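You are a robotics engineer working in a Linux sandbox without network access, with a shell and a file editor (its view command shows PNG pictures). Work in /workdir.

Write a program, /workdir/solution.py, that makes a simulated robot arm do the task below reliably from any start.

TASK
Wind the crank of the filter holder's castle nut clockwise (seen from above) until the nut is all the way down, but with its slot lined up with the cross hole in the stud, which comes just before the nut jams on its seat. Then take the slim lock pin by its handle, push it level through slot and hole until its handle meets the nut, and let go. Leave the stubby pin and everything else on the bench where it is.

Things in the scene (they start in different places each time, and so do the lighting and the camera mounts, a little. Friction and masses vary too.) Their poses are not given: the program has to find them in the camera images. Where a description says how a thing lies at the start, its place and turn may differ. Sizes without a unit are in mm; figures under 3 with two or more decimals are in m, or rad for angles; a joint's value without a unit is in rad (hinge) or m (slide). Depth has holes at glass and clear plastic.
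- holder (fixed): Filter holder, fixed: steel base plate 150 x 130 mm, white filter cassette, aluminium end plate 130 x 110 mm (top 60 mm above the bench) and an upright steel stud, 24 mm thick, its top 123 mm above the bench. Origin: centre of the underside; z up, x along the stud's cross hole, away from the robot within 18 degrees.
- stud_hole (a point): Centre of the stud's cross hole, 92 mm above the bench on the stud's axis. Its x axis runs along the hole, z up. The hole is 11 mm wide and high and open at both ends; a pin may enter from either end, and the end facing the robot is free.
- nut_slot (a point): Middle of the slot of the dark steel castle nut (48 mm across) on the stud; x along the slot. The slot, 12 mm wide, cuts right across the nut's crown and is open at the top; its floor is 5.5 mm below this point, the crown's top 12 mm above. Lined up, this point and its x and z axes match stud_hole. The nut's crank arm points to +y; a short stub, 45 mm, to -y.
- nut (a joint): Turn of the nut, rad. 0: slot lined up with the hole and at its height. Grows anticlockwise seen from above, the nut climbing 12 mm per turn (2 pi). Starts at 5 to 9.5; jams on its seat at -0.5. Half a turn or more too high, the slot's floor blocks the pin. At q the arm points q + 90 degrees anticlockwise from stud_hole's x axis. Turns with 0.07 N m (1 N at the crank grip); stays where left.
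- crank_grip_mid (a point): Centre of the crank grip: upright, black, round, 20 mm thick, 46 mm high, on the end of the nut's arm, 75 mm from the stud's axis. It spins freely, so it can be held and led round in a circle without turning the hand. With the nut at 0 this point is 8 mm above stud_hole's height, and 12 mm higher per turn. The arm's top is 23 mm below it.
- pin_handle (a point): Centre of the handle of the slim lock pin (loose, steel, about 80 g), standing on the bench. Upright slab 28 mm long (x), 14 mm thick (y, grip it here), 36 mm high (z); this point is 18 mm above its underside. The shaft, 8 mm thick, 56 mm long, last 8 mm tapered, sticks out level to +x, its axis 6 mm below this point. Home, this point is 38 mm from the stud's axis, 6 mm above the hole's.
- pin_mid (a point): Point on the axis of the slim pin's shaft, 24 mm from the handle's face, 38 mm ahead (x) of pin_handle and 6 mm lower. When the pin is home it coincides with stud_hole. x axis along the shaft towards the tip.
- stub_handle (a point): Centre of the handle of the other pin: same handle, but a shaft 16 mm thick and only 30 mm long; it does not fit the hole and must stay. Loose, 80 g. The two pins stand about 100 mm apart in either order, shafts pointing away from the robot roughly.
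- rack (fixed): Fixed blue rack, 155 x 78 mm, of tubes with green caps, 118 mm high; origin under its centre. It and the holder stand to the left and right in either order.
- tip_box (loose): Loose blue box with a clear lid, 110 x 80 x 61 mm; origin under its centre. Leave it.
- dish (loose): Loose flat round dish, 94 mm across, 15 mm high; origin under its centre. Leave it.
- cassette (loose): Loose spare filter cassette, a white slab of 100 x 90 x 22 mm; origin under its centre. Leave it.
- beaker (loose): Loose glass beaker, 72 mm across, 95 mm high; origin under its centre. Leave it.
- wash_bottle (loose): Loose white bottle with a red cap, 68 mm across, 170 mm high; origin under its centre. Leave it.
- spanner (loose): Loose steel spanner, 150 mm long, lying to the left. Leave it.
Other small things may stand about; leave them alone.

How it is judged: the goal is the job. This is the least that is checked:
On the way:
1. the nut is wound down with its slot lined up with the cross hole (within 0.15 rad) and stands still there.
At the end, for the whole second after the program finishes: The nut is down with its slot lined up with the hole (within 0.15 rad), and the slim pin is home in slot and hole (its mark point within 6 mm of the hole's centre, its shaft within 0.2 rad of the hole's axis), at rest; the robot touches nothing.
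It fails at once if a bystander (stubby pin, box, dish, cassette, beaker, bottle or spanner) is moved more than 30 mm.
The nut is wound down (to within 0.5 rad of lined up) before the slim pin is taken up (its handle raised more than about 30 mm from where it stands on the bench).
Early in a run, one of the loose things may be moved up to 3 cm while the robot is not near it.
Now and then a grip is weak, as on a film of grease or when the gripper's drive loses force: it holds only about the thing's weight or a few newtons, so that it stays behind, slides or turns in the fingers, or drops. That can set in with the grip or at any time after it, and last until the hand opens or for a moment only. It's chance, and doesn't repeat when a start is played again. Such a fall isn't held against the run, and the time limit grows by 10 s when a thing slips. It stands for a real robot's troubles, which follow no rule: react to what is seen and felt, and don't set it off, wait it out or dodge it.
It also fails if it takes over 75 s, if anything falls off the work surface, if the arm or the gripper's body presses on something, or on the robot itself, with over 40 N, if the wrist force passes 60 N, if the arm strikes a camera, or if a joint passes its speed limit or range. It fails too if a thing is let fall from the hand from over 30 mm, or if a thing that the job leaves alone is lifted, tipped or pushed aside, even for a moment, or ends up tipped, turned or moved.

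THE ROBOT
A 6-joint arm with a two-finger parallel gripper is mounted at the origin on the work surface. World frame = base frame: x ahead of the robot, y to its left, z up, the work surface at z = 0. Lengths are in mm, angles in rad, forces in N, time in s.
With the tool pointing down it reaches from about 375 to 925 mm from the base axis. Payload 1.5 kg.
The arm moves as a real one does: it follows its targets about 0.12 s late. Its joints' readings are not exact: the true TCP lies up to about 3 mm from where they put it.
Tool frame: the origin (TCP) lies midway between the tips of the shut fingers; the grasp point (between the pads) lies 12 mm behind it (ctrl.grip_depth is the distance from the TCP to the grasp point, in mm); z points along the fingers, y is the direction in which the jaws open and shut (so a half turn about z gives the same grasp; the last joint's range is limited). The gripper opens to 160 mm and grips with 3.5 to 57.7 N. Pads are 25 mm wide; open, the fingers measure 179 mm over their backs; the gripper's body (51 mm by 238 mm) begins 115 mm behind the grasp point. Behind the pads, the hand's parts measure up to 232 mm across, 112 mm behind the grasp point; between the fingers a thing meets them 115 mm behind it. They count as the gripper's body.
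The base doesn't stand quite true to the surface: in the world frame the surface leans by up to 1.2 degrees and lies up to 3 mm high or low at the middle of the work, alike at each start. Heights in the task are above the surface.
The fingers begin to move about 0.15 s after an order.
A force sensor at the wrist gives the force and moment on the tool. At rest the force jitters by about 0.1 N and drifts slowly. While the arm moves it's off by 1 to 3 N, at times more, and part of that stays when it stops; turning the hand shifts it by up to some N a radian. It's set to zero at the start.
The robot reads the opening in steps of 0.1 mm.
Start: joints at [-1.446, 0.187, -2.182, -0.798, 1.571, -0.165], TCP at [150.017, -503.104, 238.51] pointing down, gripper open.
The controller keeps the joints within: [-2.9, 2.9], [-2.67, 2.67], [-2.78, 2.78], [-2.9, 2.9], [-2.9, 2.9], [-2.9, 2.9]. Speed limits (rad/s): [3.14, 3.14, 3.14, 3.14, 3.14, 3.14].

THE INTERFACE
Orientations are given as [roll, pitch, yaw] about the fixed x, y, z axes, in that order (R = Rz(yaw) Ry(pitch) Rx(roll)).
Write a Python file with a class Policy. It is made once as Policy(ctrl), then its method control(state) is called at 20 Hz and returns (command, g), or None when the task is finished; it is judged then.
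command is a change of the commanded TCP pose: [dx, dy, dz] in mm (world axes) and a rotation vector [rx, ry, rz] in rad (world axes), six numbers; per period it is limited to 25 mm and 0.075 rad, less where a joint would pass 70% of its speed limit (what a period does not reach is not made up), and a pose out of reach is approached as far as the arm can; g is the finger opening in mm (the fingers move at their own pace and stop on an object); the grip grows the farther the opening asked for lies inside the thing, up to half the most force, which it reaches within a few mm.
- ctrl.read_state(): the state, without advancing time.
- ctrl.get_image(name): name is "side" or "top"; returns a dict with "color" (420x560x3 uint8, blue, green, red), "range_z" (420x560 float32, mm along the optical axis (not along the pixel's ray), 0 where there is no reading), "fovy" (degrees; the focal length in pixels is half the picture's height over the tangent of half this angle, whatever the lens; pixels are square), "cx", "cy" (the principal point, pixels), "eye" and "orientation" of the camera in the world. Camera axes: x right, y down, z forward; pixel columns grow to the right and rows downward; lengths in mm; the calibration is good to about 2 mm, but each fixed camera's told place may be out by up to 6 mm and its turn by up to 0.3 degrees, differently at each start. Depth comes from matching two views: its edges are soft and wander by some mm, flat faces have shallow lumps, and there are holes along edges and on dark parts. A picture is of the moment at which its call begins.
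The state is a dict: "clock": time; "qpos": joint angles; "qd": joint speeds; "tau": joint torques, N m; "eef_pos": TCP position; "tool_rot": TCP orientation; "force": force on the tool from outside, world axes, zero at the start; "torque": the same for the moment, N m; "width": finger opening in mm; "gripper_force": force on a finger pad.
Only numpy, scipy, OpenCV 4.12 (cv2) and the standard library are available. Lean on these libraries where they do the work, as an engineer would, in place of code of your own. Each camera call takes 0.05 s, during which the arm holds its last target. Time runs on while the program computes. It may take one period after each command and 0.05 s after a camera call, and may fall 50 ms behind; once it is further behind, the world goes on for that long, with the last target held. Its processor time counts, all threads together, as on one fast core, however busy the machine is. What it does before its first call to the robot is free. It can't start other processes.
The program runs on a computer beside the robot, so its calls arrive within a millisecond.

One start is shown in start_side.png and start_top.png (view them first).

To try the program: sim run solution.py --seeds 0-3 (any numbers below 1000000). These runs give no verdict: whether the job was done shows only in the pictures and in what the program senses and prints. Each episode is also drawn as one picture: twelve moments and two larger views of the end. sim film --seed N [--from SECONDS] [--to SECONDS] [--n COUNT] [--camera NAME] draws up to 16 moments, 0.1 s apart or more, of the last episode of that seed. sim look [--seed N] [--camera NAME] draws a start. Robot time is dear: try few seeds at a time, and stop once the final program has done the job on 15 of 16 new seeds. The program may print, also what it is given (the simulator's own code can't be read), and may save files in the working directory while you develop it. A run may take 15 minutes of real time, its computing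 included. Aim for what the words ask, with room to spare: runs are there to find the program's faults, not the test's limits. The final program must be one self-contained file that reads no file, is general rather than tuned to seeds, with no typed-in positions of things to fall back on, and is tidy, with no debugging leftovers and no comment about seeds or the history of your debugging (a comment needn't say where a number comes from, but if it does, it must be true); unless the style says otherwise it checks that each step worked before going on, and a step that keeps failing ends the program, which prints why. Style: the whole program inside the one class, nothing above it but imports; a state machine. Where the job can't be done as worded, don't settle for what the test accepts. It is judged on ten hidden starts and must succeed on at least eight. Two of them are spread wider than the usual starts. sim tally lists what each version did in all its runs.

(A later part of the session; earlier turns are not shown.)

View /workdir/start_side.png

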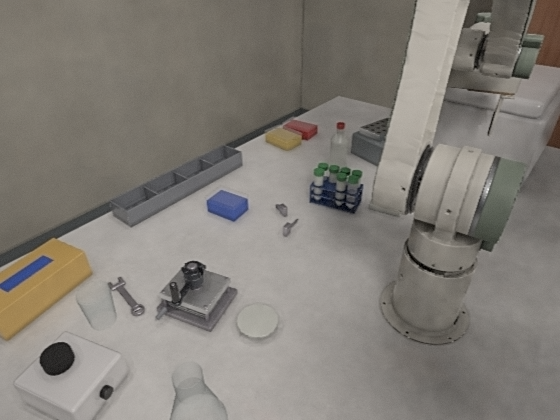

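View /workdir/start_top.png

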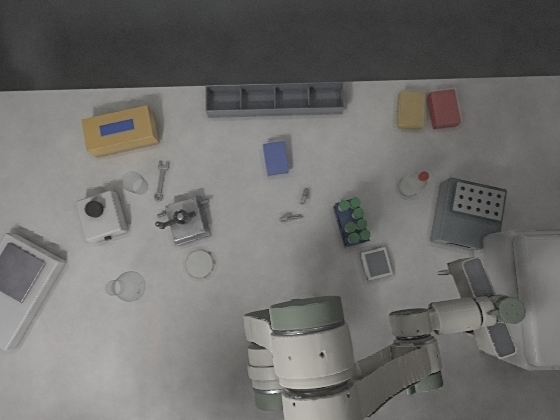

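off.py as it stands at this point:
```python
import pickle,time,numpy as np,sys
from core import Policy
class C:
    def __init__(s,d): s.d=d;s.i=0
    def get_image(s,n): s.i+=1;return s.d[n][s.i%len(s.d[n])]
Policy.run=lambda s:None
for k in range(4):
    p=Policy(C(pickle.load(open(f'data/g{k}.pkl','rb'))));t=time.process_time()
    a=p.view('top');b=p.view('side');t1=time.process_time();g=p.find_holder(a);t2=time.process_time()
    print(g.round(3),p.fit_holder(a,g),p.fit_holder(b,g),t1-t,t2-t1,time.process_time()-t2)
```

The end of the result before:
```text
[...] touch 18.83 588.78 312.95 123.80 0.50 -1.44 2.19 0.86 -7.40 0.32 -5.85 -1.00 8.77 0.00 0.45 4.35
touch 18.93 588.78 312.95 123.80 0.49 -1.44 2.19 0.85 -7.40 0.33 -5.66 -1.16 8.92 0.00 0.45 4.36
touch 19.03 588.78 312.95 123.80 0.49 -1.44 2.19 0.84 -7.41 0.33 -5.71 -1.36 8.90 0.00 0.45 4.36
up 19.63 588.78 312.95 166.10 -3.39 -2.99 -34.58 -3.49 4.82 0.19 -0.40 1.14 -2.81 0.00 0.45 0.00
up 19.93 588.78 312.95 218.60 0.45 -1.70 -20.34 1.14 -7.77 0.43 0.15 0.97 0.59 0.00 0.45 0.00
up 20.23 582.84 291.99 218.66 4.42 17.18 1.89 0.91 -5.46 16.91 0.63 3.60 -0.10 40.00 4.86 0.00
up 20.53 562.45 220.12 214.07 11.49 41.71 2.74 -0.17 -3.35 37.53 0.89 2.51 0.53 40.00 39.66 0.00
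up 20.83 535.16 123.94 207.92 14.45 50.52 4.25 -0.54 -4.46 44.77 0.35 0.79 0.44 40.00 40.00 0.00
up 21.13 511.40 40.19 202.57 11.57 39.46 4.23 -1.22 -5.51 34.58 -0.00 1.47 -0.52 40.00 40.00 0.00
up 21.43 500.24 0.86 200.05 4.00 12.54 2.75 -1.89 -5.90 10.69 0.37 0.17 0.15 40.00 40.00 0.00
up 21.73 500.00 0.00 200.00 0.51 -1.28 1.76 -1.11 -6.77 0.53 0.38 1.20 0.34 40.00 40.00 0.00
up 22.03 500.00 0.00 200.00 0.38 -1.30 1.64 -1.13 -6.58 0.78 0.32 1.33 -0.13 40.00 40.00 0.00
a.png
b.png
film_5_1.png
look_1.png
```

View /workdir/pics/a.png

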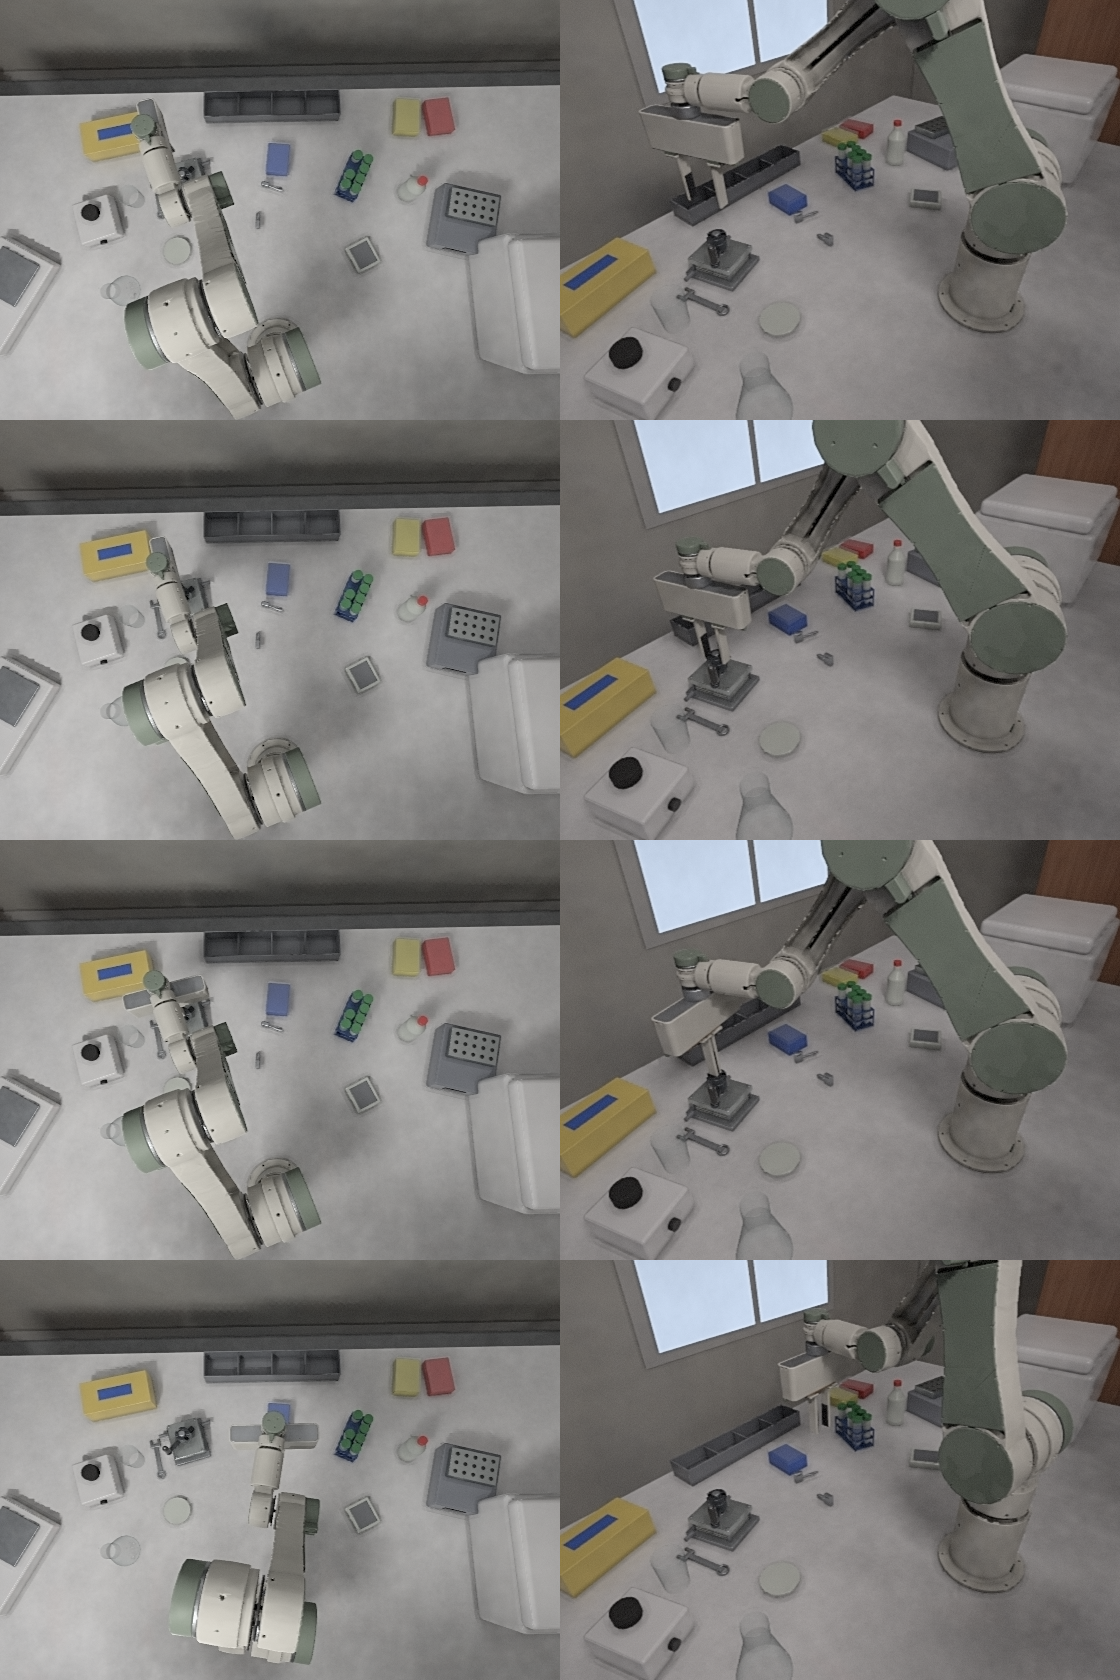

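```bash
cd /workdir; cat > solution.py <<'E'
import cv2
import numpy as np
from scipy.optimize import least_squares
from scipy.spatial import cKDTree
from scipy.spatial.transform import Rotation


class Policy:
    """Winds the castle nut down until its slot meets the cross hole, then fits the lock pin.

    The cameras give rough poses, by fitting ray-cast shapes to their depth pictures; touch
    gives the fine ones. Each state is a generator that yields one command a period and
    returns the next state. Positions are in the bench frame (z = 0 on the surface), in mm.
    """

    DT = 0.05
    BLUR = 0.9              # softness of the depth edges, pixels
    STUD_TOP = 123
    HOLE_HEIGHT = 92
    PLATE_TOP = 60
    CRANK_RADIUS = 75
    LEAD = 12 / (2 * np.pi)     # rise of the nut per radian
    HOME = 38               # stud's axis to the handle's centre with the pin home
    STANDOFF = 106          # the same with the pin's tip clear of the nut
    SETBACK = 3             # the pads hold the handle this far behind its centre
    CLEAR = 165             # fingertip height that clears the holder and the rack
    HIGH = 230              # fingertip height that clears everything on the bench
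    TRIES = 4

    def __init__(self, ctrl):
        cv2.setNumThreads(1)
        self.ctrl = ctrl
        self.planes = {}
        self.bench, self.origin = np.eye(3), np.zeros(3)
        self.faults = {}
        self.machine = self.run()

    def control(self, state):
        self.sense(state)
        return next(self.machine, None)

    def run(self):
        state = self.survey
        while state is not None:
            state = yield from state()

    def retry(self, why, state):
        """Goes on to a state that mends a fault, or gives up if the fault keeps coming back."""
        self.faults[why] = self.faults.get(why, 0) + 1
        if self.faults[why] >= self.TRIES:
            print(f"Giving up: {why}.")
            return None
        print(f"{self.now:.1f} s: {why}; trying again.")
        return state

    # ------------------------------------------------------------------ states: the nut

    def survey(self):
        """Finds the bench, the holder and the nut's turn."""
        views = {name: self.view(name) for name in ("top", "side")}
        self.bench, self.origin = self.plane_frame(np.mean(list(self.planes.values()), 0))
        self.sense(self.ctrl.read_state())
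        self.goal, self.sent_pos, self.sent_rot = self.pos, self.pos, self.rot
        self.yaw = np.arctan2(self.rot[1, 0], self.rot[0, 0])
        self.trim, self.tilt, self.opening = np.zeros(3), np.eye(3), self.width
        yield self.step()
        guess = self.find_holder(views["top"])
        if guess is None:
            return self.retry("the holder is not in sight", self.survey)
        self.scene = views
        self.holder = {name: self.fit_holder(view, guess) for name, view in views.items()}
        if not np.allclose(self.holder["top"], self.holder["side"], 0, [35, 35, 0.12, 0.2]):
            return self.retry("the cameras disagree about the holder", self.survey)
        x, y, self.hole_yaw, self.turn = np.mean(list(self.holder.values()), 0)
        self.stud = np.array([x, y, 0.0])
        self.along, self.across = self.rz(self.hole_yaw).T[:2]
        return self.touch_stud

    def touch_stud(self):
        """Feels the stud's top, which ties the arm's heights to the holder's."""
        top = max(self.STUD_TOP, 104 + self.LEAD * self.turn)
        self.opening = 0
        yield from self.travel(self.stud + [0, 0, top + 12], self.hole_yaw - np.pi / 2, self.HIGH)
        if not (yield from self.touch_down(24)):
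            return self.retry("the stud's top was not felt", self.touch_stud)
        self.stud[2] = self.pos[2] - top
        yield from self.rise(self.pos[2] + 6)
        return self.centre_on_nut

    def centre_on_nut(self):
        """Lets the jaws centre the hand on the nut, along the hole."""
        yield from self.open_to(74)
        reached = yield from self.move(self.stud + [0, 0, 91 + self.LEAD * self.turn], guard=12)
        held = reached and (yield from self.grip(48))
        if held:
            self.stud += self.along * (self.along @ (self.pos - self.stud))
        yield from self.open_to(66)
        yield from self.rise(self.CLEAR)
        return self.take_crank if held else self.retry("the nut was not felt", self.centre_on_nut)

    def take_crank(self):
        """Grips the crank with the hand turned as it will be for pushing the pin in."""
        self.opening = 44
        reached = yield from self.travel(self.crank_at(self.turn), self.hole_yaw, self.CLEAR)
        if reached and (yield from self.grip(20)):
            return self.wind
        return self.retry("the crank was not gripped", self.check_nut)

    def wind(self):
        """Leads the crank down its helix, giving way to all force but that along the path."""
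        rest, give = self.force, self.goal - self.crank_at(self.turn)
        turn, rate, track = self.turn, 0.0, []
        centre, target, still = self.stud.copy(), 0.0, 0
        while still < 8:
            left = target - turn
            wanted = np.sign(left) * min(1.15, np.sqrt(1.2 * abs(left)), abs(left) / self.DT)
            rate = np.clip(wanted, rate - 0.1, rate + 0.1)
            turn += rate * self.DT
            track.append(self.pos)
            centre = self.circle_centre(track[-80:], centre)
            x, y, _ = self.pos - centre
            self.turn += self.wrap(np.arctan2(y, x) - self.hole_yaw - np.pi / 2 - self.turn)
            push = self.force - rest
            if self.width < 15 or np.linalg.norm(push) > 25:
                return self.retry("the crank slipped or stuck", self.check_nut)
            tangent = self.rz(self.hole_yaw + self.turn)[:, 0]
            give += 0.025 * (push - tangent * (tangent @ push))
            still = still + 1 if abs(left) < 1e-3 else 0
            if still == 6 and abs(self.turn) > 0.015 and abs(target) < 0.1:
                target -= self.turn
            yield self.step(self.crank_at(turn) + give)
        self.stud += self.across * (self.across @ (centre - self.stud))
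        return self.check_nut

    def check_nut(self):
        """Lets go of the crank and looks whether the slot is lined up."""
        yield from self.open_to(44)
        yield from self.look_from_aside()
        holder = self.holder["top"]
        self.turn = self.find_turn(self.scene["top"], holder, self.turn)
        holder[3] = self.fit_holder(self.scene["top"], np.r_[holder[:3], self.turn], only_turn=True)[3]
        self.turn = self.holder["side"][3] = holder[3] + holder[2] - self.hole_yaw
        if abs(self.turn) > 0.07:
            return self.retry("the slot is not lined up", self.take_crank)
        return self.locate_pin

    # ------------------------------------------------------------------ states: the pin

    def look_again(self):
        yield from self.look_from_aside()
        return self.locate_pin

    def locate_pin(self):
        """Finds the slim pin, standing or fallen, in the last picture from above."""
        found = self.find_pin(self.scene["top"])
        if found is None:
            return self.retry("the slim pin is not in sight", self.look_again)
        centre, self.pin_yaw, self.pin_roll = found
        self.pin = centre + self.camera_shift("top")
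        yield self.step()
        return self.take_pin

    def take_pin(self):
        """Feels the handle's top, then grips the handle at a known height."""
        upright = abs(np.cos(self.pin_roll)) > 0.5
        half_height, thickness, reach_down = (18, 14, 26) if upright else (7, 36, 11)
        bearing = np.arctan2(self.pin[1], self.pin[0])
        yaw = bearing + np.clip(self.wrap(self.pin_yaw - bearing), -2.8, 2.8)
        spot = self.pin - self.SETBACK * self.rz(self.pin_yaw)[:, 0]
        self.opening = 0
        reached = yield from self.travel(spot + [0, 0, half_height + 7], yaw, self.CLEAR)
        if not (reached and (yield from self.touch_down(13))):
            return self.retry("the pin's handle was not felt", self.look_again)
        top = self.pos[2]
        yield from self.rise(top + 5)
        yield from self.open_to(thickness + 22)
        self.pick_spot, self.pick_yaw = np.r_[spot[:2], top - reach_down], yaw
        reached = yield from self.move(self.pick_spot, guard=8)
        if not (reached and (yield from self.grip(thickness))):
            yield from self.open_to(thickness + 22)
            return self.retry("the pin was not gripped", self.look_again)
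        self.held_width = self.width
        self.in_hand = np.array([self.SETBACK, 0, top - half_height - self.pos[2]])
        return self.carry

    def carry(self):
        """Brings the pin in front of the slot."""
        yield from self.rise(self.goal[2] + 60)
        yield from self.wait(0.2)
        if self.holding() and self.pin_is_level():
            yield from self.travel(self.hand_for_pin(self.STANDOFF), self.hole_yaw, self.CLEAR - 15)
            return self.insert
        return self.retry("the pin slipped on lifting", self.put_back)

    def insert(self):
        """Pushes the pin along the hole, giving way sideways, until its handle meets the nut."""
        for side, up in ((0, 0), (0, 2.5), (0, -2.5), (2.5, 0), (-2.5, 0)):
            yield from self.move(self.hand_for_pin(self.STANDOFF) + side * self.across + [0, 0, up])
            yield from self.settle()
            if not (self.holding() and self.pin_is_level()):
                return self.retry("the pin slipped in the fingers", self.put_back)
            rest, pressed = self.force, 0
            while pressed < 3 and self.holding() and self.pin_distance() > self.HOME - 8:
                push = self.force - rest
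                against = -self.along @ push
                sideways = push + against * self.along
                pressed = pressed + 1 if against > 7 else 0
                pace = 1.4 if self.HOME + 12 < self.pin_distance() < self.HOME + 32 else 0.8
                sideways *= max(0, 1 - 0.8 / (np.linalg.norm(sideways) + 1e-9))
                yield self.step(self.goal + self.along * pace * np.clip(1 - against / 8, -0.5, 1) + 0.04 * sideways)
            if not self.holding():
                return self.retry("the pin was lost at the hole", self.put_back)
            if abs(self.pin_distance() - self.HOME) < 7 and self.pin_is_level():
                return self.let_go
            yield from self.move(self.goal - self.along * (self.STANDOFF - self.pin_distance()), speed=120)
        return self.retry("the pin does not go in", self.put_back)

    def let_go(self):
        """Eases the push off, opens the fingers and lifts them clear."""
        yield from self.move(self.pos - self.along * 0.3)
        yield from self.wait(0.2)
        yield from self.open_to(self.held_width + 24)
        yield from self.move(self.goal + [0, 0, 40] - 5 * self.along)
        return self.check_pin

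    def check_pin(self):
        """Looks whether the pin has stayed home."""
        yield from self.look_from_aside()
        gap = self.seated_gap(self.scene["top"])
        if gap is None:
            return self.retry("the pin is not in the hole", self.locate_pin)
        if gap > 4:
            return self.retry("the pin is not quite home", self.push_home)
        print("The nut is down and the pin is home.")
        return None

    def push_home(self):
        """Pushes the handle's back with the shut fingers."""
        self.opening = 0
        behind = self.HOME + self.seated_gap(self.scene["top"]) + 35
        start = self.stud - behind * self.along + [0, 0, self.HOLE_HEIGHT - 6]
        if (yield from self.travel(start, self.hole_yaw, self.CLEAR)):
            yield from self.wait(0.3)
            yield from self.move(self.goal + (behind - self.HOME - 22) * self.along, speed=20, guard=5)
            yield from self.move(self.goal - 10 * self.along)
        return self.check_pin

    def put_back(self):
        """Sets a badly held pin down where it was taken, to grip it afresh."""
        if self.holding():
            if np.linalg.norm((self.goal - self.pick_spot)[:2]) > 10:
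                yield from self.travel(self.pick_spot + [0, 0, 60], self.pick_yaw, self.CLEAR + 20)
            yield from self.move(self.pick_spot, speed=70, guard=10)
            yield from self.wait(0.2)
        yield from self.open_to(self.held_width + 24)
        return self.look_again

    # ------------------------------------------------------------------ geometry

    @staticmethod
    def wrap(angle):
        return (angle + np.pi) % (2 * np.pi) - np.pi

    @staticmethod
    def rz(angle):
        c, s = np.cos(angle), np.sin(angle)
        return np.array([[c, -s, 0], [s, c, 0], [0, 0, 1]])

    @staticmethod
    def plane_frame(plane):
        """Axes and origin of the plane z = a x + b y + c."""
        normal = [-plane[0], -plane[1], 1.0]
        return Rotation.align_vectors([normal], [[0, 0, 1]])[0].as_matrix(), np.array([0, 0, plane[2]])

    def crank_at(self, turn):
        """Where the fingertips hold the crank at this turn of the nut."""
        out = self.rz(self.hole_yaw + turn)[:, 1]
        return self.stud + self.CRANK_RADIUS * out + [0, 0, 90 + self.LEAD * turn]

    def circle_centre(self, track, guess):
        """One Gauss-Newton step towards the centre of the circle that the hand has followed."""
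        spokes = (np.array(track) - guess)[:, :2]
        radii = np.linalg.norm(spokes, axis=1)
        A = np.vstack([spokes / radii[:, None], 0.7 * np.eye(2)])
        b = np.r_[radii - self.CRANK_RADIUS, 0.7 * (self.stud - guess)[:2]]
        return guess + np.r_[np.linalg.lstsq(A, b, rcond=None)[0], 0]

    def camera_shift(self, name):
        """What to add to a camera's positions to get the arm's, as found at the stud."""
        return self.stud - np.r_[self.holder[name][:2], 0]

    def hand_for_pin(self, distance):
        """Where the hand has the shaft on the hole's axis and the handle this far from the stud's."""
        shaft = self.in_hand + 6 * np.array([0, np.sin(self.pin_roll), -np.cos(self.pin_roll)])
        return self.stud + self.rz(self.hole_yaw) @ ([-distance, 0, self.HOLE_HEIGHT] - shaft)

    def pin_distance(self):
        return self.along @ (self.stud - self.pos) - self.in_hand[0]

    # ------------------------------------------------------------------ motion and touch

    def sense(self, state):
        self.now, self.width, self.squeeze = state["clock"], state["width"], state["gripper_force"]
        self.pos = self.bench.T @ (state["eef_pos"] - self.origin)
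        self.rot = self.bench.T @ Rotation.from_euler("xyz", state["tool_rot"]).as_matrix()
        self.force = self.bench.T @ state["force"]

    def holding(self):
        return self.width > self.held_width - 5

    def tool_rot(self):
        return self.rz(self.yaw) @ np.diag([1.0, -1.0, -1.0])

    def step(self, goal=None, yaw=None):
        """The command that takes the hand, pointing down, to a new goal."""
        self.goal = self.goal if goal is None else goal
        self.yaw = self.yaw if yaw is None else yaw
        pos, rot = self.goal + self.trim, self.tilt @ self.tool_rot()
        shift, turn = pos - self.sent_pos, Rotation.from_matrix(rot @ self.sent_rot.T).as_rotvec()
        self.sent_pos, self.sent_rot = pos, rot
        return np.r_[self.bench @ shift, self.bench @ turn], self.opening

    def wait(self, seconds):
        for _ in range(round(seconds / self.DT)):
            yield self.step()

    def settle(self):
        """Comes to rest and trims off the arm's sag."""
        yield from self.wait(0.35)
        for _ in range(3):
            error = self.goal - self.pos
            lean = Rotation.from_matrix(self.tool_rot() @ self.rot.T)
            if np.linalg.norm(error) < 0.6 and lean.magnitude() < 0.004:
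                return
            self.trim = np.clip(self.trim + 0.8 * error, -5, 5)
            self.tilt = (lean ** 0.8).as_matrix() @ self.tilt
            yield from self.wait(0.3)

    def move(self, goal, yaw=None, speed=550, guard=None):
        """Moves smoothly, swinging about the base when far. False if a force over `guard` stopped it."""
        start, yaw0, rest = self.goal, self.yaw, self.force
        turn = 0 if yaw is None else yaw - yaw0
        swing = np.arctan2(goal[1], goal[0]) - np.arctan2(start[1], start[0])
        if np.linalg.norm((goal - start)[:2]) < 100:
            swing = 0
        end = self.rz(-swing) @ goal
        length = np.hypot(np.linalg.norm(end - start), swing * max(np.hypot(*start[:2]), np.hypot(*goal[:2])))
        seconds = max(np.pi / 2 * max(length / speed, abs(turn) / 1.4), np.sqrt(length / 250))
        count = int(seconds / self.DT) + 1
        for k in range(1, count + 1):
            if guard and np.linalg.norm(self.force - rest) > guard:
                yield self.step(self.pos)
                return False
            s = (1 - np.cos(np.pi * k / count)) / 2
            yield self.step(self.rz(s * swing) @ (start + s * (end - start)), yaw0 + s * turn)
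        return True

    def rise(self, height):
        if self.goal[2] < height - 1:
            yield from self.move(np.r_[self.goal[:2], height])

    def travel(self, goal, yaw, height):
        """Goes up, across at a safe height and down. False if something stopped the descent."""
        yield from self.rise(height)
        yield from self.move(np.r_[goal[:2], max(height, goal[2])], yaw)
        yield from self.wait(0.1)
        return (yield from self.move(goal, speed=220, guard=10))

    def touch_down(self, depth):
        """Lowers the hand until it rests on something, by `depth` at most."""
        yield from self.settle()
        rest, floor = self.force, self.goal[2] - depth
        while self.force[2] - rest[2] < 2.5:
            if self.goal[2] < floor:
                return False
            yield self.step(self.goal - [0, 0, 0.5])
        return True

    def open_to(self, width):
        self.opening = width
        for _ in range(20):
            if self.width > width - 3:
                return
            yield self.step()

    def grip(self, size):
        """Closes on a thing while the hand gives way along the jaws. True if it is firmly held."""
        yield from self.wait(0.25)
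        rest, jaws, firm = self.force, self.rz(self.yaw)[:, 1], 0
        for _ in range(45):
            self.opening = max(self.opening - 1.5, size - 10)
            yield self.step(self.goal + jaws * np.clip(0.04 * jaws @ (self.force - rest), -1, 1))
            firm = firm + 1 if self.squeeze > 20 and abs(self.width - size) < 2.5 else 0
            if firm == 5:
                return True
        return False

    def look_from_aside(self):
        """Swings the arm out of the top camera's way and takes a picture."""
        bearing = np.arctan2(self.stud[1], self.stud[0])
        bearing += 0.7 if bearing > 0 else -0.55
        yield from self.rise(self.CLEAR + 25)
        yaw = np.clip(self.yaw, bearing - 2.5, bearing + 2.5)
        yield from self.move(self.rz(bearing) @ [450, 0, self.HIGH], yaw)
        yield from self.wait(0.1)
        self.scene["top"] = self.view("top", 4)

    # ------------------------------------------------------------------ depth pictures

    def view(self, name, frames=3):
        """An averaged depth picture, placed over the bench plane as this camera sees it."""
        shots = [self.ctrl.get_image(name) for _ in range(frames)]
        stack = np.array([shot["range_z"] for shot in shots])
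        depth = (stack.sum(0) / np.maximum((stack > 0).sum(0), 1)).astype(np.float32)
        shot = shots[0]
        focal = depth.shape[0] / 2 / np.tan(np.radians(shot["fovy"]) / 2)
        lens = np.array([[focal, 0, shot["cx"]], [0, focal, shot["cy"]], [0, 0, 1]])
        to_ray = Rotation.from_euler("xyz", shot["orientation"]).as_matrix() @ np.linalg.inv(lens)
        v, u = np.indices(depth.shape)
        pixels = np.dstack([u * depth, v * depth, depth])
        if name not in self.planes:
            self.planes[name] = self.fit_bench(pixels[::2, ::2].reshape(-1, 3) @ to_ray.T + shot["eye"])
        axes, origin = self.plane_frame(self.planes[name])
        eye, to_ray = axes.T @ (shot["eye"] - origin), axes.T @ to_ray
        return dict(depth=depth, eye=eye, to_ray=to_ray, points=pixels @ to_ray.T + eye)

    @staticmethod
    def fit_bench(points):
        points = points[(abs(points - [550, 0, 0]) < [280, 480, 30]).all(1)]
        A, keep = np.c_[points[:, :2], np.ones(len(points))], np.ones(len(points), bool)
        for band in (12, 6, 4, 4, 4):
            plane = np.linalg.lstsq(A[keep], points[keep, 2], rcond=None)[0]
            keep = abs(A @ plane - points[:, 2]) < band
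        return plane

    def patch(self, view, centre, radius, fine=2, fixed=(), behind=None):
        """The square of a view round a point, with `fine` x `fine` rays to a pixel.

        Its backdrop is the bench, with the `fixed` parts and what the view `behind` shows.
        """
        c = np.linalg.solve(view["to_ray"], centre - view["eye"])
        half = int(radius / np.linalg.norm(view["to_ray"][:, 0]) / c[2]) + 2
        u0, v0 = np.clip(c[:2] / c[2] - half, 0, np.array(view["depth"].shape[::-1]) - 2 * half).astype(int)
        window = np.s_[v0:v0 + 2 * half, u0:u0 + 2 * half]
        v, u = (np.indices((2 * half * fine,) * 2) + 0.5) / fine - 0.5
        rays = (view["to_ray"] @ [u.ravel() + u0, v.ravel() + v0, np.ones(u.size)]).astype(np.float32)
        backdrop = np.float32(-view["eye"][2]) / rays[2]
        if behind is not None:
            seen = cv2.resize(behind["depth"][window], u.shape, interpolation=cv2.INTER_NEAREST).ravel()
            backdrop = np.where(seen > 0, seen, backdrop)
        patch = dict(eye=view["eye"], rays=rays, fine=fine, depth=view["depth"][window], backdrop=backdrop)
        patch["backdrop"] = self.cast(patch, fixed)
        return patch

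    @staticmethod
    def cast(patch, parts):
        """Depth along each ray to boxes and cylinders, given as (is_round, centre, axes, half sizes)."""
        depth = patch["backdrop"]
        for is_round, centre, axes, half in parts:
            o = np.float32(axes.T @ (patch["eye"] - centre))[:, None]
            d = np.float32(axes.T) @ patch["rays"] + np.float32(1e-9)
            h = np.float32(half)[:, None]
            a, b = (-h - o) / d, (h - o) / d
            near, far = np.minimum(a, b), np.maximum(a, b)
            if is_round:
                dd = d[0] ** 2 + d[1] ** 2
                middle = -(o[0] * d[0] + o[1] * d[1]) / dd
                chord = np.sqrt(np.maximum(h[0] ** 2 * dd - (o[0] * d[1] - o[1] * d[0]) ** 2, 0)) / dd
                near[:2], far[:2] = middle - chord, middle + chord
            near = near.max(0)
            depth = np.where(near < far.min(0), np.minimum(depth, near), depth)
        return depth

    def misfit(self, patch, parts):
        """The depth the camera would give for these parts, less the depth it gave."""
        seen, fine = patch["depth"], patch["fine"]
        depth = cv2.GaussianBlur(self.cast(patch, parts).reshape(len(seen) * fine, -1), (0, 0), self.BLUR * fine)
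        return np.where(seen > 0, cv2.resize(depth, seen.shape, interpolation=cv2.INTER_AREA) - seen, 0).ravel()

    def cost(self, patch, parts, scale=5):
        return np.log1p((self.misfit(patch, parts) / scale) ** 2).sum()

    def fit(self, patch, model, guess, steps, scale=4):
        """The parameters near `guess` whose parts best match the patch."""
        def residual(p):
            return self.misfit(patch, model(p))

        def jacobian(p):
            return np.transpose([(residual(p + e) - residual(p - e)) / (2 * e.sum()) for e in np.diag(steps)])
        return least_squares(residual, guess, jacobian, loss="soft_l1", f_scale=scale, x_scale=steps,
                             max_nfev=9, ftol=1e-4).x

    # ------------------------------------------------------------------ finding things

    def holder_parts(self, pose):
        """Base, cassette, end plate, stud, nut, arm and crank grip for (x, y, yaw, turn)."""
        x, y, yaw, turn = pose
        axes, arm, lift = self.rz(yaw), self.rz(yaw + turn + np.pi / 2), self.LEAD * turn

        def at(z, out=0):
            return np.array([x, y, z]) + out * arm[:, 0]
        return [(False, at(8), axes, (75, 65, 8)), (False, at(31), axes, (56, 46, 15)),
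                (False, at(53), axes, (65, 55, 7)), (True, at(91), axes, (12, 12, 32)),
                (True, at(83 + lift), axes, (24, 24, 20)), (False, at(72 + lift, 20), arm, (65, 8, 5)),
                (True, at(100 + lift, self.CRANK_RADIUS), axes, (10, 10, 23))]

    @staticmethod
    def pin_parts(centre, yaw, roll=0, pitch=0, slim=True):
        """Handle and shaft of either pin."""
        axes = Rotation.from_euler("xyz", [roll, pitch, yaw]).as_matrix()
        radius, length = (4, 54) if slim else (8, 28)
        return [(False, centre, axes, (14, 7, 18)),
                (True, centre + axes @ [14 + length / 2, 0, -6], axes[:, [1, 2, 0]], (radius, radius, length / 2))]

    def find_holder(self, view):
        """Rough (x, y, yaw, turn) of the holder: a post ringed by a plate at the end plate's height."""
        points = view["points"][view["depth"] > 0]
        points = points[(points[:, 0] > 200) & (np.hypot(points[:, 0], points[:, 1]) < 900)]
        plate = cKDTree(points[abs(points[:, 2] - self.PLATE_TOP) < 5, :2])
        posts = points[abs(points[:, 2] - 115) < 15, :2][::2]
        ring = (plate.query_ball_point(posts, 60, return_length=True)
                - 2 * plate.query_ball_point(posts, 20, return_length=True))
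        if ring.max(initial=0) < 250:
            return None
        x, y = posts[ring.argmax()]
        patch = self.patch(view, np.array([x, y, self.PLATE_TOP]), 110, 1)

        def body(pose):
            return self.holder_parts([*pose, 7])[:5]
        guess = min(([x, y, yaw] for yaw in np.arange(-0.6, 0.61, 0.15)), key=lambda p: self.cost(patch, body(p)))
        pose = self.fit(patch, body, guess, [2, 2, 0.04])
        return np.r_[pose, self.find_turn(view, pose, 7.25)]

    def find_turn(self, view, pose, expected):
        """Rough turn of the nut, within half a turn of the one expected."""
        patch = self.patch(view, np.r_[pose[:2], self.PLATE_TOP], 110, 1)
        return min(expected + np.arange(-np.pi, np.pi, 0.15),
                   key=lambda turn: self.cost(patch, self.holder_parts([*pose[:3], turn])))

    def fit_holder(self, view, guess, only_turn=False):
        patch = self.patch(view, np.r_[guess[:2], self.PLATE_TOP], 105)
        if only_turn:
            return np.r_[guess[:3], self.fit(patch, lambda p: self.holder_parts([*guess[:3], *p]), guess[3:], [0.015])]
        return self.fit(patch, self.holder_parts, guess, [1, 1, 0.015, 0.015])

    def find_pin(self, view):
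        """(centre of the handle, yaw, roll) of the low blob that looks most like the slim pin."""
        points, valid = view["points"], view["depth"] > 0
        x, y, z = np.moveaxis(points, 2, 0)
        tall = cv2.dilate(np.uint8(valid & (z > 48)), np.ones((5, 5), np.uint8))
        low = valid & (z > 4.5) & (tall == 0) & (x > 200) & (np.hypot(x, y) < 900)
        _, labels, stats, _ = cv2.connectedComponentsWithStats(np.uint8(low))
        best, best_gain = None, 15
        for label in np.flatnonzero((stats[:, 4] > 25) & (stats[:, 4] < 260)):
            blob = points[labels == label]
            if blob[:, 2].max() < 11:
                continue
            handle = np.average(blob, axis=0, weights=blob[:, 2] ** 3)
            patch = self.patch(view, handle, 75, fixed=self.holder_parts(self.holder["top"]))
            rolls = (0, np.pi) if blob[:, 2].max() > 22 else (np.pi / 2, -np.pi / 2)
            height = 18 if blob[:, 2].max() > 22 else 7

            def match(roll, slim):
                def model(p):
                    return self.pin_parts(np.r_[p[:2], height], p[2], roll, slim=slim)
                guess = min(([*handle[:2], yaw] for yaw in np.arange(0, 2 * np.pi, 0.2)),
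                            key=lambda p: self.cost(patch, model(p)))
                p = self.fit(patch, model, guess, [1, 1, 0.03])
                return self.cost(patch, model(p)), np.r_[p[:2], height], p[2], roll
            cost, *pose = min((match(roll, True) for roll in rolls), key=lambda m: m[0])
            gain = min(self.cost(patch, []), match(0, False)[0]) - cost
            if gain > best_gain:
                best, best_gain = pose, gain
        return best

    def held_pose(self):
        """How far the held pin has slid (forward, up) and pitched, seen from the side."""
        view, axes = self.view("side", 2), self.rz(self.yaw)
        tcp = self.pos - self.camera_shift("side")
        fingers = [(False, tcp + axes @ [0, side * (self.width / 2 + 5), 60], axes, (12.5, 5, 60)) for side in (-1, 1)]
        patch = self.patch(view, tcp + axes @ [20, 0, 0], 70, fixed=fingers, behind=self.scene["side"])

        def model(p):
            return self.pin_parts(tcp + axes @ (self.in_hand + [p[0], 0, p[1]]), self.yaw, self.pin_roll, p[2])
        guess = min(([0, 0, pitch] for pitch in np.arange(-0.6, 2.5, 0.1)),
                    key=lambda p: self.cost(patch, model(p), 20))
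        return self.fit(patch, model, guess, [1, 1, 0.03], 20)

    def pin_is_level(self):
        self.held_pose()
        return True

    def seated_gap(self, view):
        """How far short of home the pin sits in the hole, or None if it is not there."""
        holder = self.holder["top"]
        axes = self.rz(holder[2])
        hole = np.r_[holder[:2], self.HOLE_HEIGHT]
        patch = self.patch(view, hole - 55 * axes[:, 0], 45, fixed=self.holder_parts(holder))

        def model(p):
            centre = hole + axes @ [-self.HOME - p[0], -6 * np.sin(p[1]), 6 * np.cos(p[1])]
            return self.pin_parts(centre, holder[2], p[1])
        guess = min(([gap, roll] for gap in range(0, 36, 5) for roll in np.arange(0, 6, np.pi / 4)),
                    key=lambda p: self.cost(patch, model(p)))
        pose = self.fit(patch, model, guess, [1, 0.1])
        return pose[0] if self.cost(patch, model(pose)) < self.cost(patch, []) - 40 else None
E
cat > hooks.py <<'E'


import pickle, glob, copy
_P = Policy
class Policy(_P):
    def __init__(s, ctrl):
        s.L = []; s.V = []; s.tag = ''
        _P.__init__(s, ctrl)
    def run(s):
        state = s.survey
        try:
            while state is not None:
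                s.tag = state.__name__
                s.say('>' + s.tag)
                state = yield from state()
                if s.tag in ('survey',): s.say(s.holder['top'].round(3), s.holder['side'].round(3))
                if s.tag in ('centre_on_nut', 'wind', 'check_nut'): s.say('stud', s.stud.round(1), 'turn %.3f' % s.turn)
                if s.tag == 'locate_pin' and hasattr(s, 'pin'): s.say(s.pin.round(1), '%.2f %.2f' % (s.pin_yaw, s.pin_roll))
                if s.tag == 'take_pin' and hasattr(s, 'in_hand'): s.say(s.in_hand.round(1), s.pick_spot.round(1), '%.1f' % s.width)
                if s.tag == 'insert': s.say('dist %.1f' % s.pin_distance(), (s.rz(s.hole_yaw).T @ (s.pos - s.hand_for_pin(38))).round(1))
                s.dump() if s.now > 60 else 0
        finally:
            s.dump()
            print(' '.join(s.out))
    out = []
    def dump(s):
        if not hasattr(s, 'k'): s.k = len(glob.glob('data/r*.pkl')); s.out.insert(0, 'r%d' % s.k)
        pickle.dump((s.L, s.V), open('data/r%d.pkl' % s.k, 'wb'))
    def say(s, *a):
        t = ' '.join(map(str, a))
        s.out.append('%s@%.0f' % (t, s.now) if t[0] == '>' else t)
    def sense(s, st):
        s.q = st['qpos']; _P.sense(s, st)
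    def step(s, *a):
        r = _P.step(s, *a)
        s.L.append((s.tag, np.r_[s.now, s.goal, s.pos, s.force, s.opening, s.width, s.squeeze, s.yaw, s.q]))
        return r
    def view(s, name, frames=3):
        v = _P.view(s, name, frames)
        keep = {k: copy.deepcopy(x) for k, x in s.__dict__.items() if k not in ('L', 'V', 'ctrl', 'machine', 'scene')}
        s.V.append((name, {k: x for k, x in v.items() if k != 'points'}, keep))
        return v
    def held_pose(s):
        p = _P.held_pose(s); s.say('held', np.round(p, 2)); return p
    def seated_gap(s, v):
        p = _P.seated_gap(s, v); s.say('gap', p); return p
E
cat > go.sh <<'E'
cat solution.py hooks.py > dev.py; sim run dev.py --seeds $1
E
sh go.sh 0-1
```

```text
seed 0: stopped at 26.57 s: the force at the wrist passed 60 N (26.57 s, 1.07 s of it while the program computed)
  peaks (forces smoothed over 0.04 s; joint_speed as a share of its limit): {'wrist_N': 60.22, 'joint_speed': 0.51}
  printed:
    26.5 s: the pin's handle was not felt; trying again.
    r0 >survey@0 [ 4.41087e+02 -2.40671e+02 -3.00000e-01  7.47000e+00] [ 4.33349e+02 -2.42456e+02 -2.84000e-01  7.40500e+00] >touch_stud@0 >centre_on_nut@5 stud [ 437.7 -241.7    1.3] turn 7.438 >take_crank@8 >wind@12 stud [ 437.6 -241.9    1.3] turn -0.006 >check_nut@20 stud [ 437.6 -241.9    1.3] turn -0.026 >locate_pin@22 [ 834.6 -206.9    8.3] 0.09 -1.57 >take_pin@23 >look_again@26
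seed 1: stopped at 30.79 s: the force at the wrist passed 60 N (30.79 s, 0.81 s of it while the program computed)
  peaks (forces smoothed over 0.04 s; joint_speed as a share of its limit): {'wrist_N': 72.5, 'joint_speed': 0.4}
  printed:
    r1 >survey@0 [5.8676e+02 3.2036e+02 2.7300e-01 6.8190e+00] [5.90984e+02 3.05575e+02 2.48000e-01 6.82400e+00] >touch_stud@0 >centre_on_nut@7 stud [588.7 312.9   3. ] turn 6.822 >take_crank@10 >wind@14 stud [589.3 310.9   3. ] turn -0.002 >check_nut@22 stud [589.3 310.9   3. ] turn -0.008 >locate_pin@25 [ 442.9 -577.    21. ] 6.23 3.14 >take_pin@26
seed 0 drawn, picture: /workdir/pics/film_7_0.png
seed 1 drawn, picture: /workdir/pics/film_7_1.png
2 run
```

```bash
cd /workdir; python3 - <<'E'
s=open('solution.py').read()
a=s.index('    def find_pin(');b=s.index('    def held_pose(')
s=s[:a]+'''    def find_pin(self, view):
        """(centre of the handle, yaw, roll) of the small blob that matches the slim pin best."""
        points, valid = view["points"], view["depth"] > 0
        x, y, z = np.moveaxis(points, 2, 0)
        tall = cv2.dilate(np.uint8(valid & (z > 48)), np.ones((5, 5), np.uint8))
        low = valid & (z > 4.5) & (tall == 0) & (x > 200) & (np.hypot(x, y) < 900)
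        _, labels, stats, _ = cv2.connectedComponentsWithStats(np.uint8(low))
        best, best_error = None, 1e9
        for label in np.flatnonzero((stats[:, 4] > 25) & (stats[:, 4] < 260)):
            blob = points[labels == label]
            if blob[:, 2].max() < 10:
                continue
            handle = np.average(blob, axis=0, weights=blob[:, 2] ** 3)
            patch = self.patch(view, handle, 75, fixed=self.holder_parts(self.holder["top"]))
            rolls = (0, np.pi) if blob[:, 2].max() > 22 else (np.pi / 2, -np.pi / 2)
            height = 18 if blob[:, 2].max() > 22 else 7
            empty = self.misfit(patch, [])

            def match(roll, slim):
                def model(p):
                    return self.pin_parts(np.r_[p[:2], height], p[2], roll, slim=slim)
                guess = min(([*handle[:2], yaw] for yaw in np.arange(0, 2 * np.pi, 0.2)),
                            key=lambda p: self.cost(patch, model(p)))
                p = self.fit(patch, model, guess, [1, 1, 0.03])
                misfit = self.misfit(patch, model(p))
                shape = empty - misfit
                near = cv2.dilate(np.uint8(shape > 1.5).reshape(patch["depth"].shape), np.ones((5, 5))).ravel() > 0
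                error = np.linalg.norm(misfit[near]) / (np.linalg.norm(shape) + 1e-9)
                return self.cost(patch, model(p)), error, np.r_[p[:2], height], p[2], roll
            cost, error, *pose = min((match(roll, True) for roll in rolls), key=lambda m: m[0])
            c2,e2,*_ = match(0, False)
            print('   ',len(blob),blob[:,2].max().round(),np.round(pose[0]),np.round(pose[1:],2),'err %.2f stub %.2f gain %.0f %.0f'%(error,e2,c2-cost,self.cost(patch,[])-cost))
        return best

'''+s[b:]
open('tmp.py','w').write(s)
E
cat > offp.py <<'E'
import pickle,time,numpy as np,sys,importlib
Policy=importlib.import_module(sys.argv[1]).Policy
class C:
    def __init__(s,d): s.d=d;s.i=0
    def get_image(s,n): s.i+=1;return s.d[n][s.i%len(s.d[n])]
for k in range(4):
    p=Policy(C(pickle.load(open(f'data/g{k}.pkl','rb'))))
    a=p.view('top',4);g=p.find_holder(a);p.holder={'top':p.fit_holder(a,g)};t=time.process_time()
    print(k,p.find_pin(a),time.process_time()-t)
E
OMP_NUM_THREADS=1 python3 offp.py tmp
```

View /workdir/pics/film_7_1.png

```text
    82 26.0 [864.   0.  18.] [0.   3.14] err 4.07 stub 1.54 gain 20 116
    201 41.0 [ 867. -126.   18.] [0.04 3.14] err 10.70 stub 1.32 gain 27 186
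    193 42.0 [839. 128.  18.] [6.17 3.14] err 1.37 stub 1.48 gain 118 240
    37 12.0 [ 839. -222.    7.] [1.59 1.57] err 3.76 stub 2.90 gain 48 134
    54 36.0 [ 766. -464.   18.] [4.52 3.14] err 0.63 stub 0.72 gain 32 204
    119 30.0 [738. 481.  18.] [1.88 3.14] err 4.08 stub 5.44 gain 41 113
    88 41.0 [664.  64.  18.] [4.52 3.14] err 0.37 stub 0.51 gain 28 177
    101 35.0 [584. -18.  18.] [5.26 0.  ] err 0.22 stub 0.35 gain 75 191
    166 11.0 [526. 341.   7.] [2.99 1.57] err 0.77 stub 0.74 gain -22 -32
    35 22.0 [ 568. -420.   18.] [4.3  3.14] err 6.16 stub 5.68 gain 26 88
    136 26.0 [ 425. -578.   18.] [6.26 3.14] err 4.66 stub 5.79 gain 29 96
    109 30.0 [437. 566.  18.] [0.06 3.14] err 3.55 stub 4.39 gain 37 129
    145 30.0 [ 518. -220.   18.] [4.84 3.14] err 0.74 stub 1.00 gain -4 -12
    50 30.0 [ 463. -333.   18.] [1.6 0. ] err 0.51 stub 0.53 gain 7 15
    102 38.0 [412. -73.  18.] [0.21 0.  ] err 0.35 stub 0.16 gain -55 180
    34 35.0 [393. 614.  18.] [1.84 3.14] err 3.69 stub 4.59 gain 25 116
    69 22.0 [ 384. -249.    7.] [5.37 1.57] err 0.00 stub 0.00 gain 0 0
    149 33.0 [251. 817.  18.] [3.   3.14] err 3.24 stub 3.07 gain -7 160
0 None 0.994444567
    61 29.0 [864.  14.  18.] [6.2  3.14] err 8.38 stub 1.65 gain 24 82
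    176 45.0 [864. 137.  18.] [6.21 3.14] err 6.79 stub 1.64 gain 15 189
    36 43.0 [ 842. -240.   18.] [-0.05  3.14] err 1.40 stub 1.35 gain 47 187
    32 45.0 [834. 259.  18.] [0.01 3.14] err 1.63 stub 1.48 gain 46 199
    98 37.0 [ 762. -449.   18.] [4.51 3.14] err 0.74 stub 0.71 gain 35 213
    110 28.0 [750. 527.  18.] [2.55 3.14] err 5.02 stub 5.51 gain 34 99
    204 28.0 [610. 410.  18.] [2.55 0.  ] err 0.64 stub 0.57 gain 45 42
    84 40.0 [609. -15.  18.] [1.49 0.  ] err 0.91 stub 0.72 gain -32 100
    101 37.0 [545.  52.  18.] [4.33 0.  ] err 0.24 stub 0.37 gain 77 186
    38 20.0 [ 530. -473.    7.] [5.79 1.57] err 12.23 stub 6.47 gain -11 43
    124 26.0 [ 442. -601.   18.] [6.65 3.14] err 6.05 stub 5.94 gain 15 75
    26 17.0 [ 548. -239.    7.] [ 4.32 -1.57] err 11.70 stub 10.95 gain 19 44
    84 27.0 [442. 578.  18.] [0.11 3.14] err 3.41 stub 3.38 gain 30 140
    100 39.0 [424.  69.  18.] [6.24 0.  ] err 0.32 stub 0.19 gain -42 184
    31 37.0 [391. 624.  18.] [5.57 3.14] err 4.42 stub 4.00 gain 13 104
    121 30.0 [249. 807.  18.] [2.88 3.14] err 2.76 stub 3.10 gain 56 203
1 None 0.906231639
    100 42.0 [ 871. -124.   18.] [-0.    3.14] err 4.22 stub 1.65 gain 19 196
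    98 28.0 [739. 474.  18.] [1.91 3.14] err 3.74 stub 4.40 gain 67 152
    32 36.0 [ 774. -464.   18.] [4.5  3.14] err 0.60 stub 0.71 gain 36 203
    80 40.0 [595. -11.  18.] [1.51 3.14] err 0.42 stub 0.61 gain 40 152
    44 21.0 [ 593. -489.    7.] [ 4.92 -1.57] err 11.87 stub 9.46 gain 21 53
    218 31.0 [ 555. -193.   18.] [2.71 3.14] err 1.25 stub 1.39 gain 5 24
    85 37.0 [509.  67.  18.] [0.13 0.  ] err 0.35 stub 0.20 gain -42 152
    77 28.0 [433. 563.  18.] [0.17 3.14] err 3.35 stub 3.89 gain 39 133
    131 27.0 [ 387. -564.   18.] [6.03 3.14] err 4.65 stub 5.26 gain 31 100
    41 27.0 [ 540. -320.   18.] [0.8  3.14] err 0.69 stub 0.53 gain 13 4
    103 35.0 [480. -30.  18.] [2.99 0.  ] err 0.19 stub 0.34 gain 78 213
    30 19.0 [ 443. -264.    7.] [3.7  1.57] err 2.95 stub 0.89 gain -23 2
    30 44.0 [409. 619.  18.] [2.12 3.14] err 4.32 stub 4.38 gain 15 105
    120 32.0 [269. 822.  18.] [3.24 3.14] err 3.43 stub 3.29 gain 8 153
2 None 0.8821453969999999
    128 31.0 [724. 513.  18.] [5.02 0.  ] err 4.28 stub 4.18 gain 15 124
    45 35.0 [ 769. -465.   18.] [4.46 3.14] err 0.71 stub 0.78 gain 47 221
    256 35.0 [562. 303.  18.] [1.26 0.  ] err 0.68 stub 0.70 gain 24 86
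    72 38.0 [600. -16.  18.] [1.6  3.14] err 0.37 stub 0.59 gain 24 134
    211 29.0 [504. 238.  18.] [5.08 0.  ] err 0.00 stub 0.00 gain 0 0
    71 27.0 [471. 576.  18.] [2.9  3.14] err 4.43 stub 4.06 gain 13 103
    136 25.0 [ 412. -616.   18.] [6.78 3.14] err 6.01 stub 5.72 gain -1 74
    31 25.0 [ 498. -499.   18.] [6.29 3.14] err 5.96 stub 6.26 gain 31 84
    119 40.0 [436.  60.  18.] [0.27 0.  ] err 0.28 stub 0.33 gain 58 209
    92 34.0 [445. -19.  18.] [6.1 0. ] err 0.35 stub 0.22 gain -39 143
    46 21.0 [454. 269.   7.] [0.2  1.57] err 1.20 stub 0.75 gain -1 21
    33 44.0 [386. 605.  18.] [1.9 0. ] err 3.75 stub 3.65 gain -2 120
    116 30.0 [260. 794.  18.] [2.85 3.14] err 3.03 stub 2.87 gain 7 162
3 None 0.7814006010000001
```

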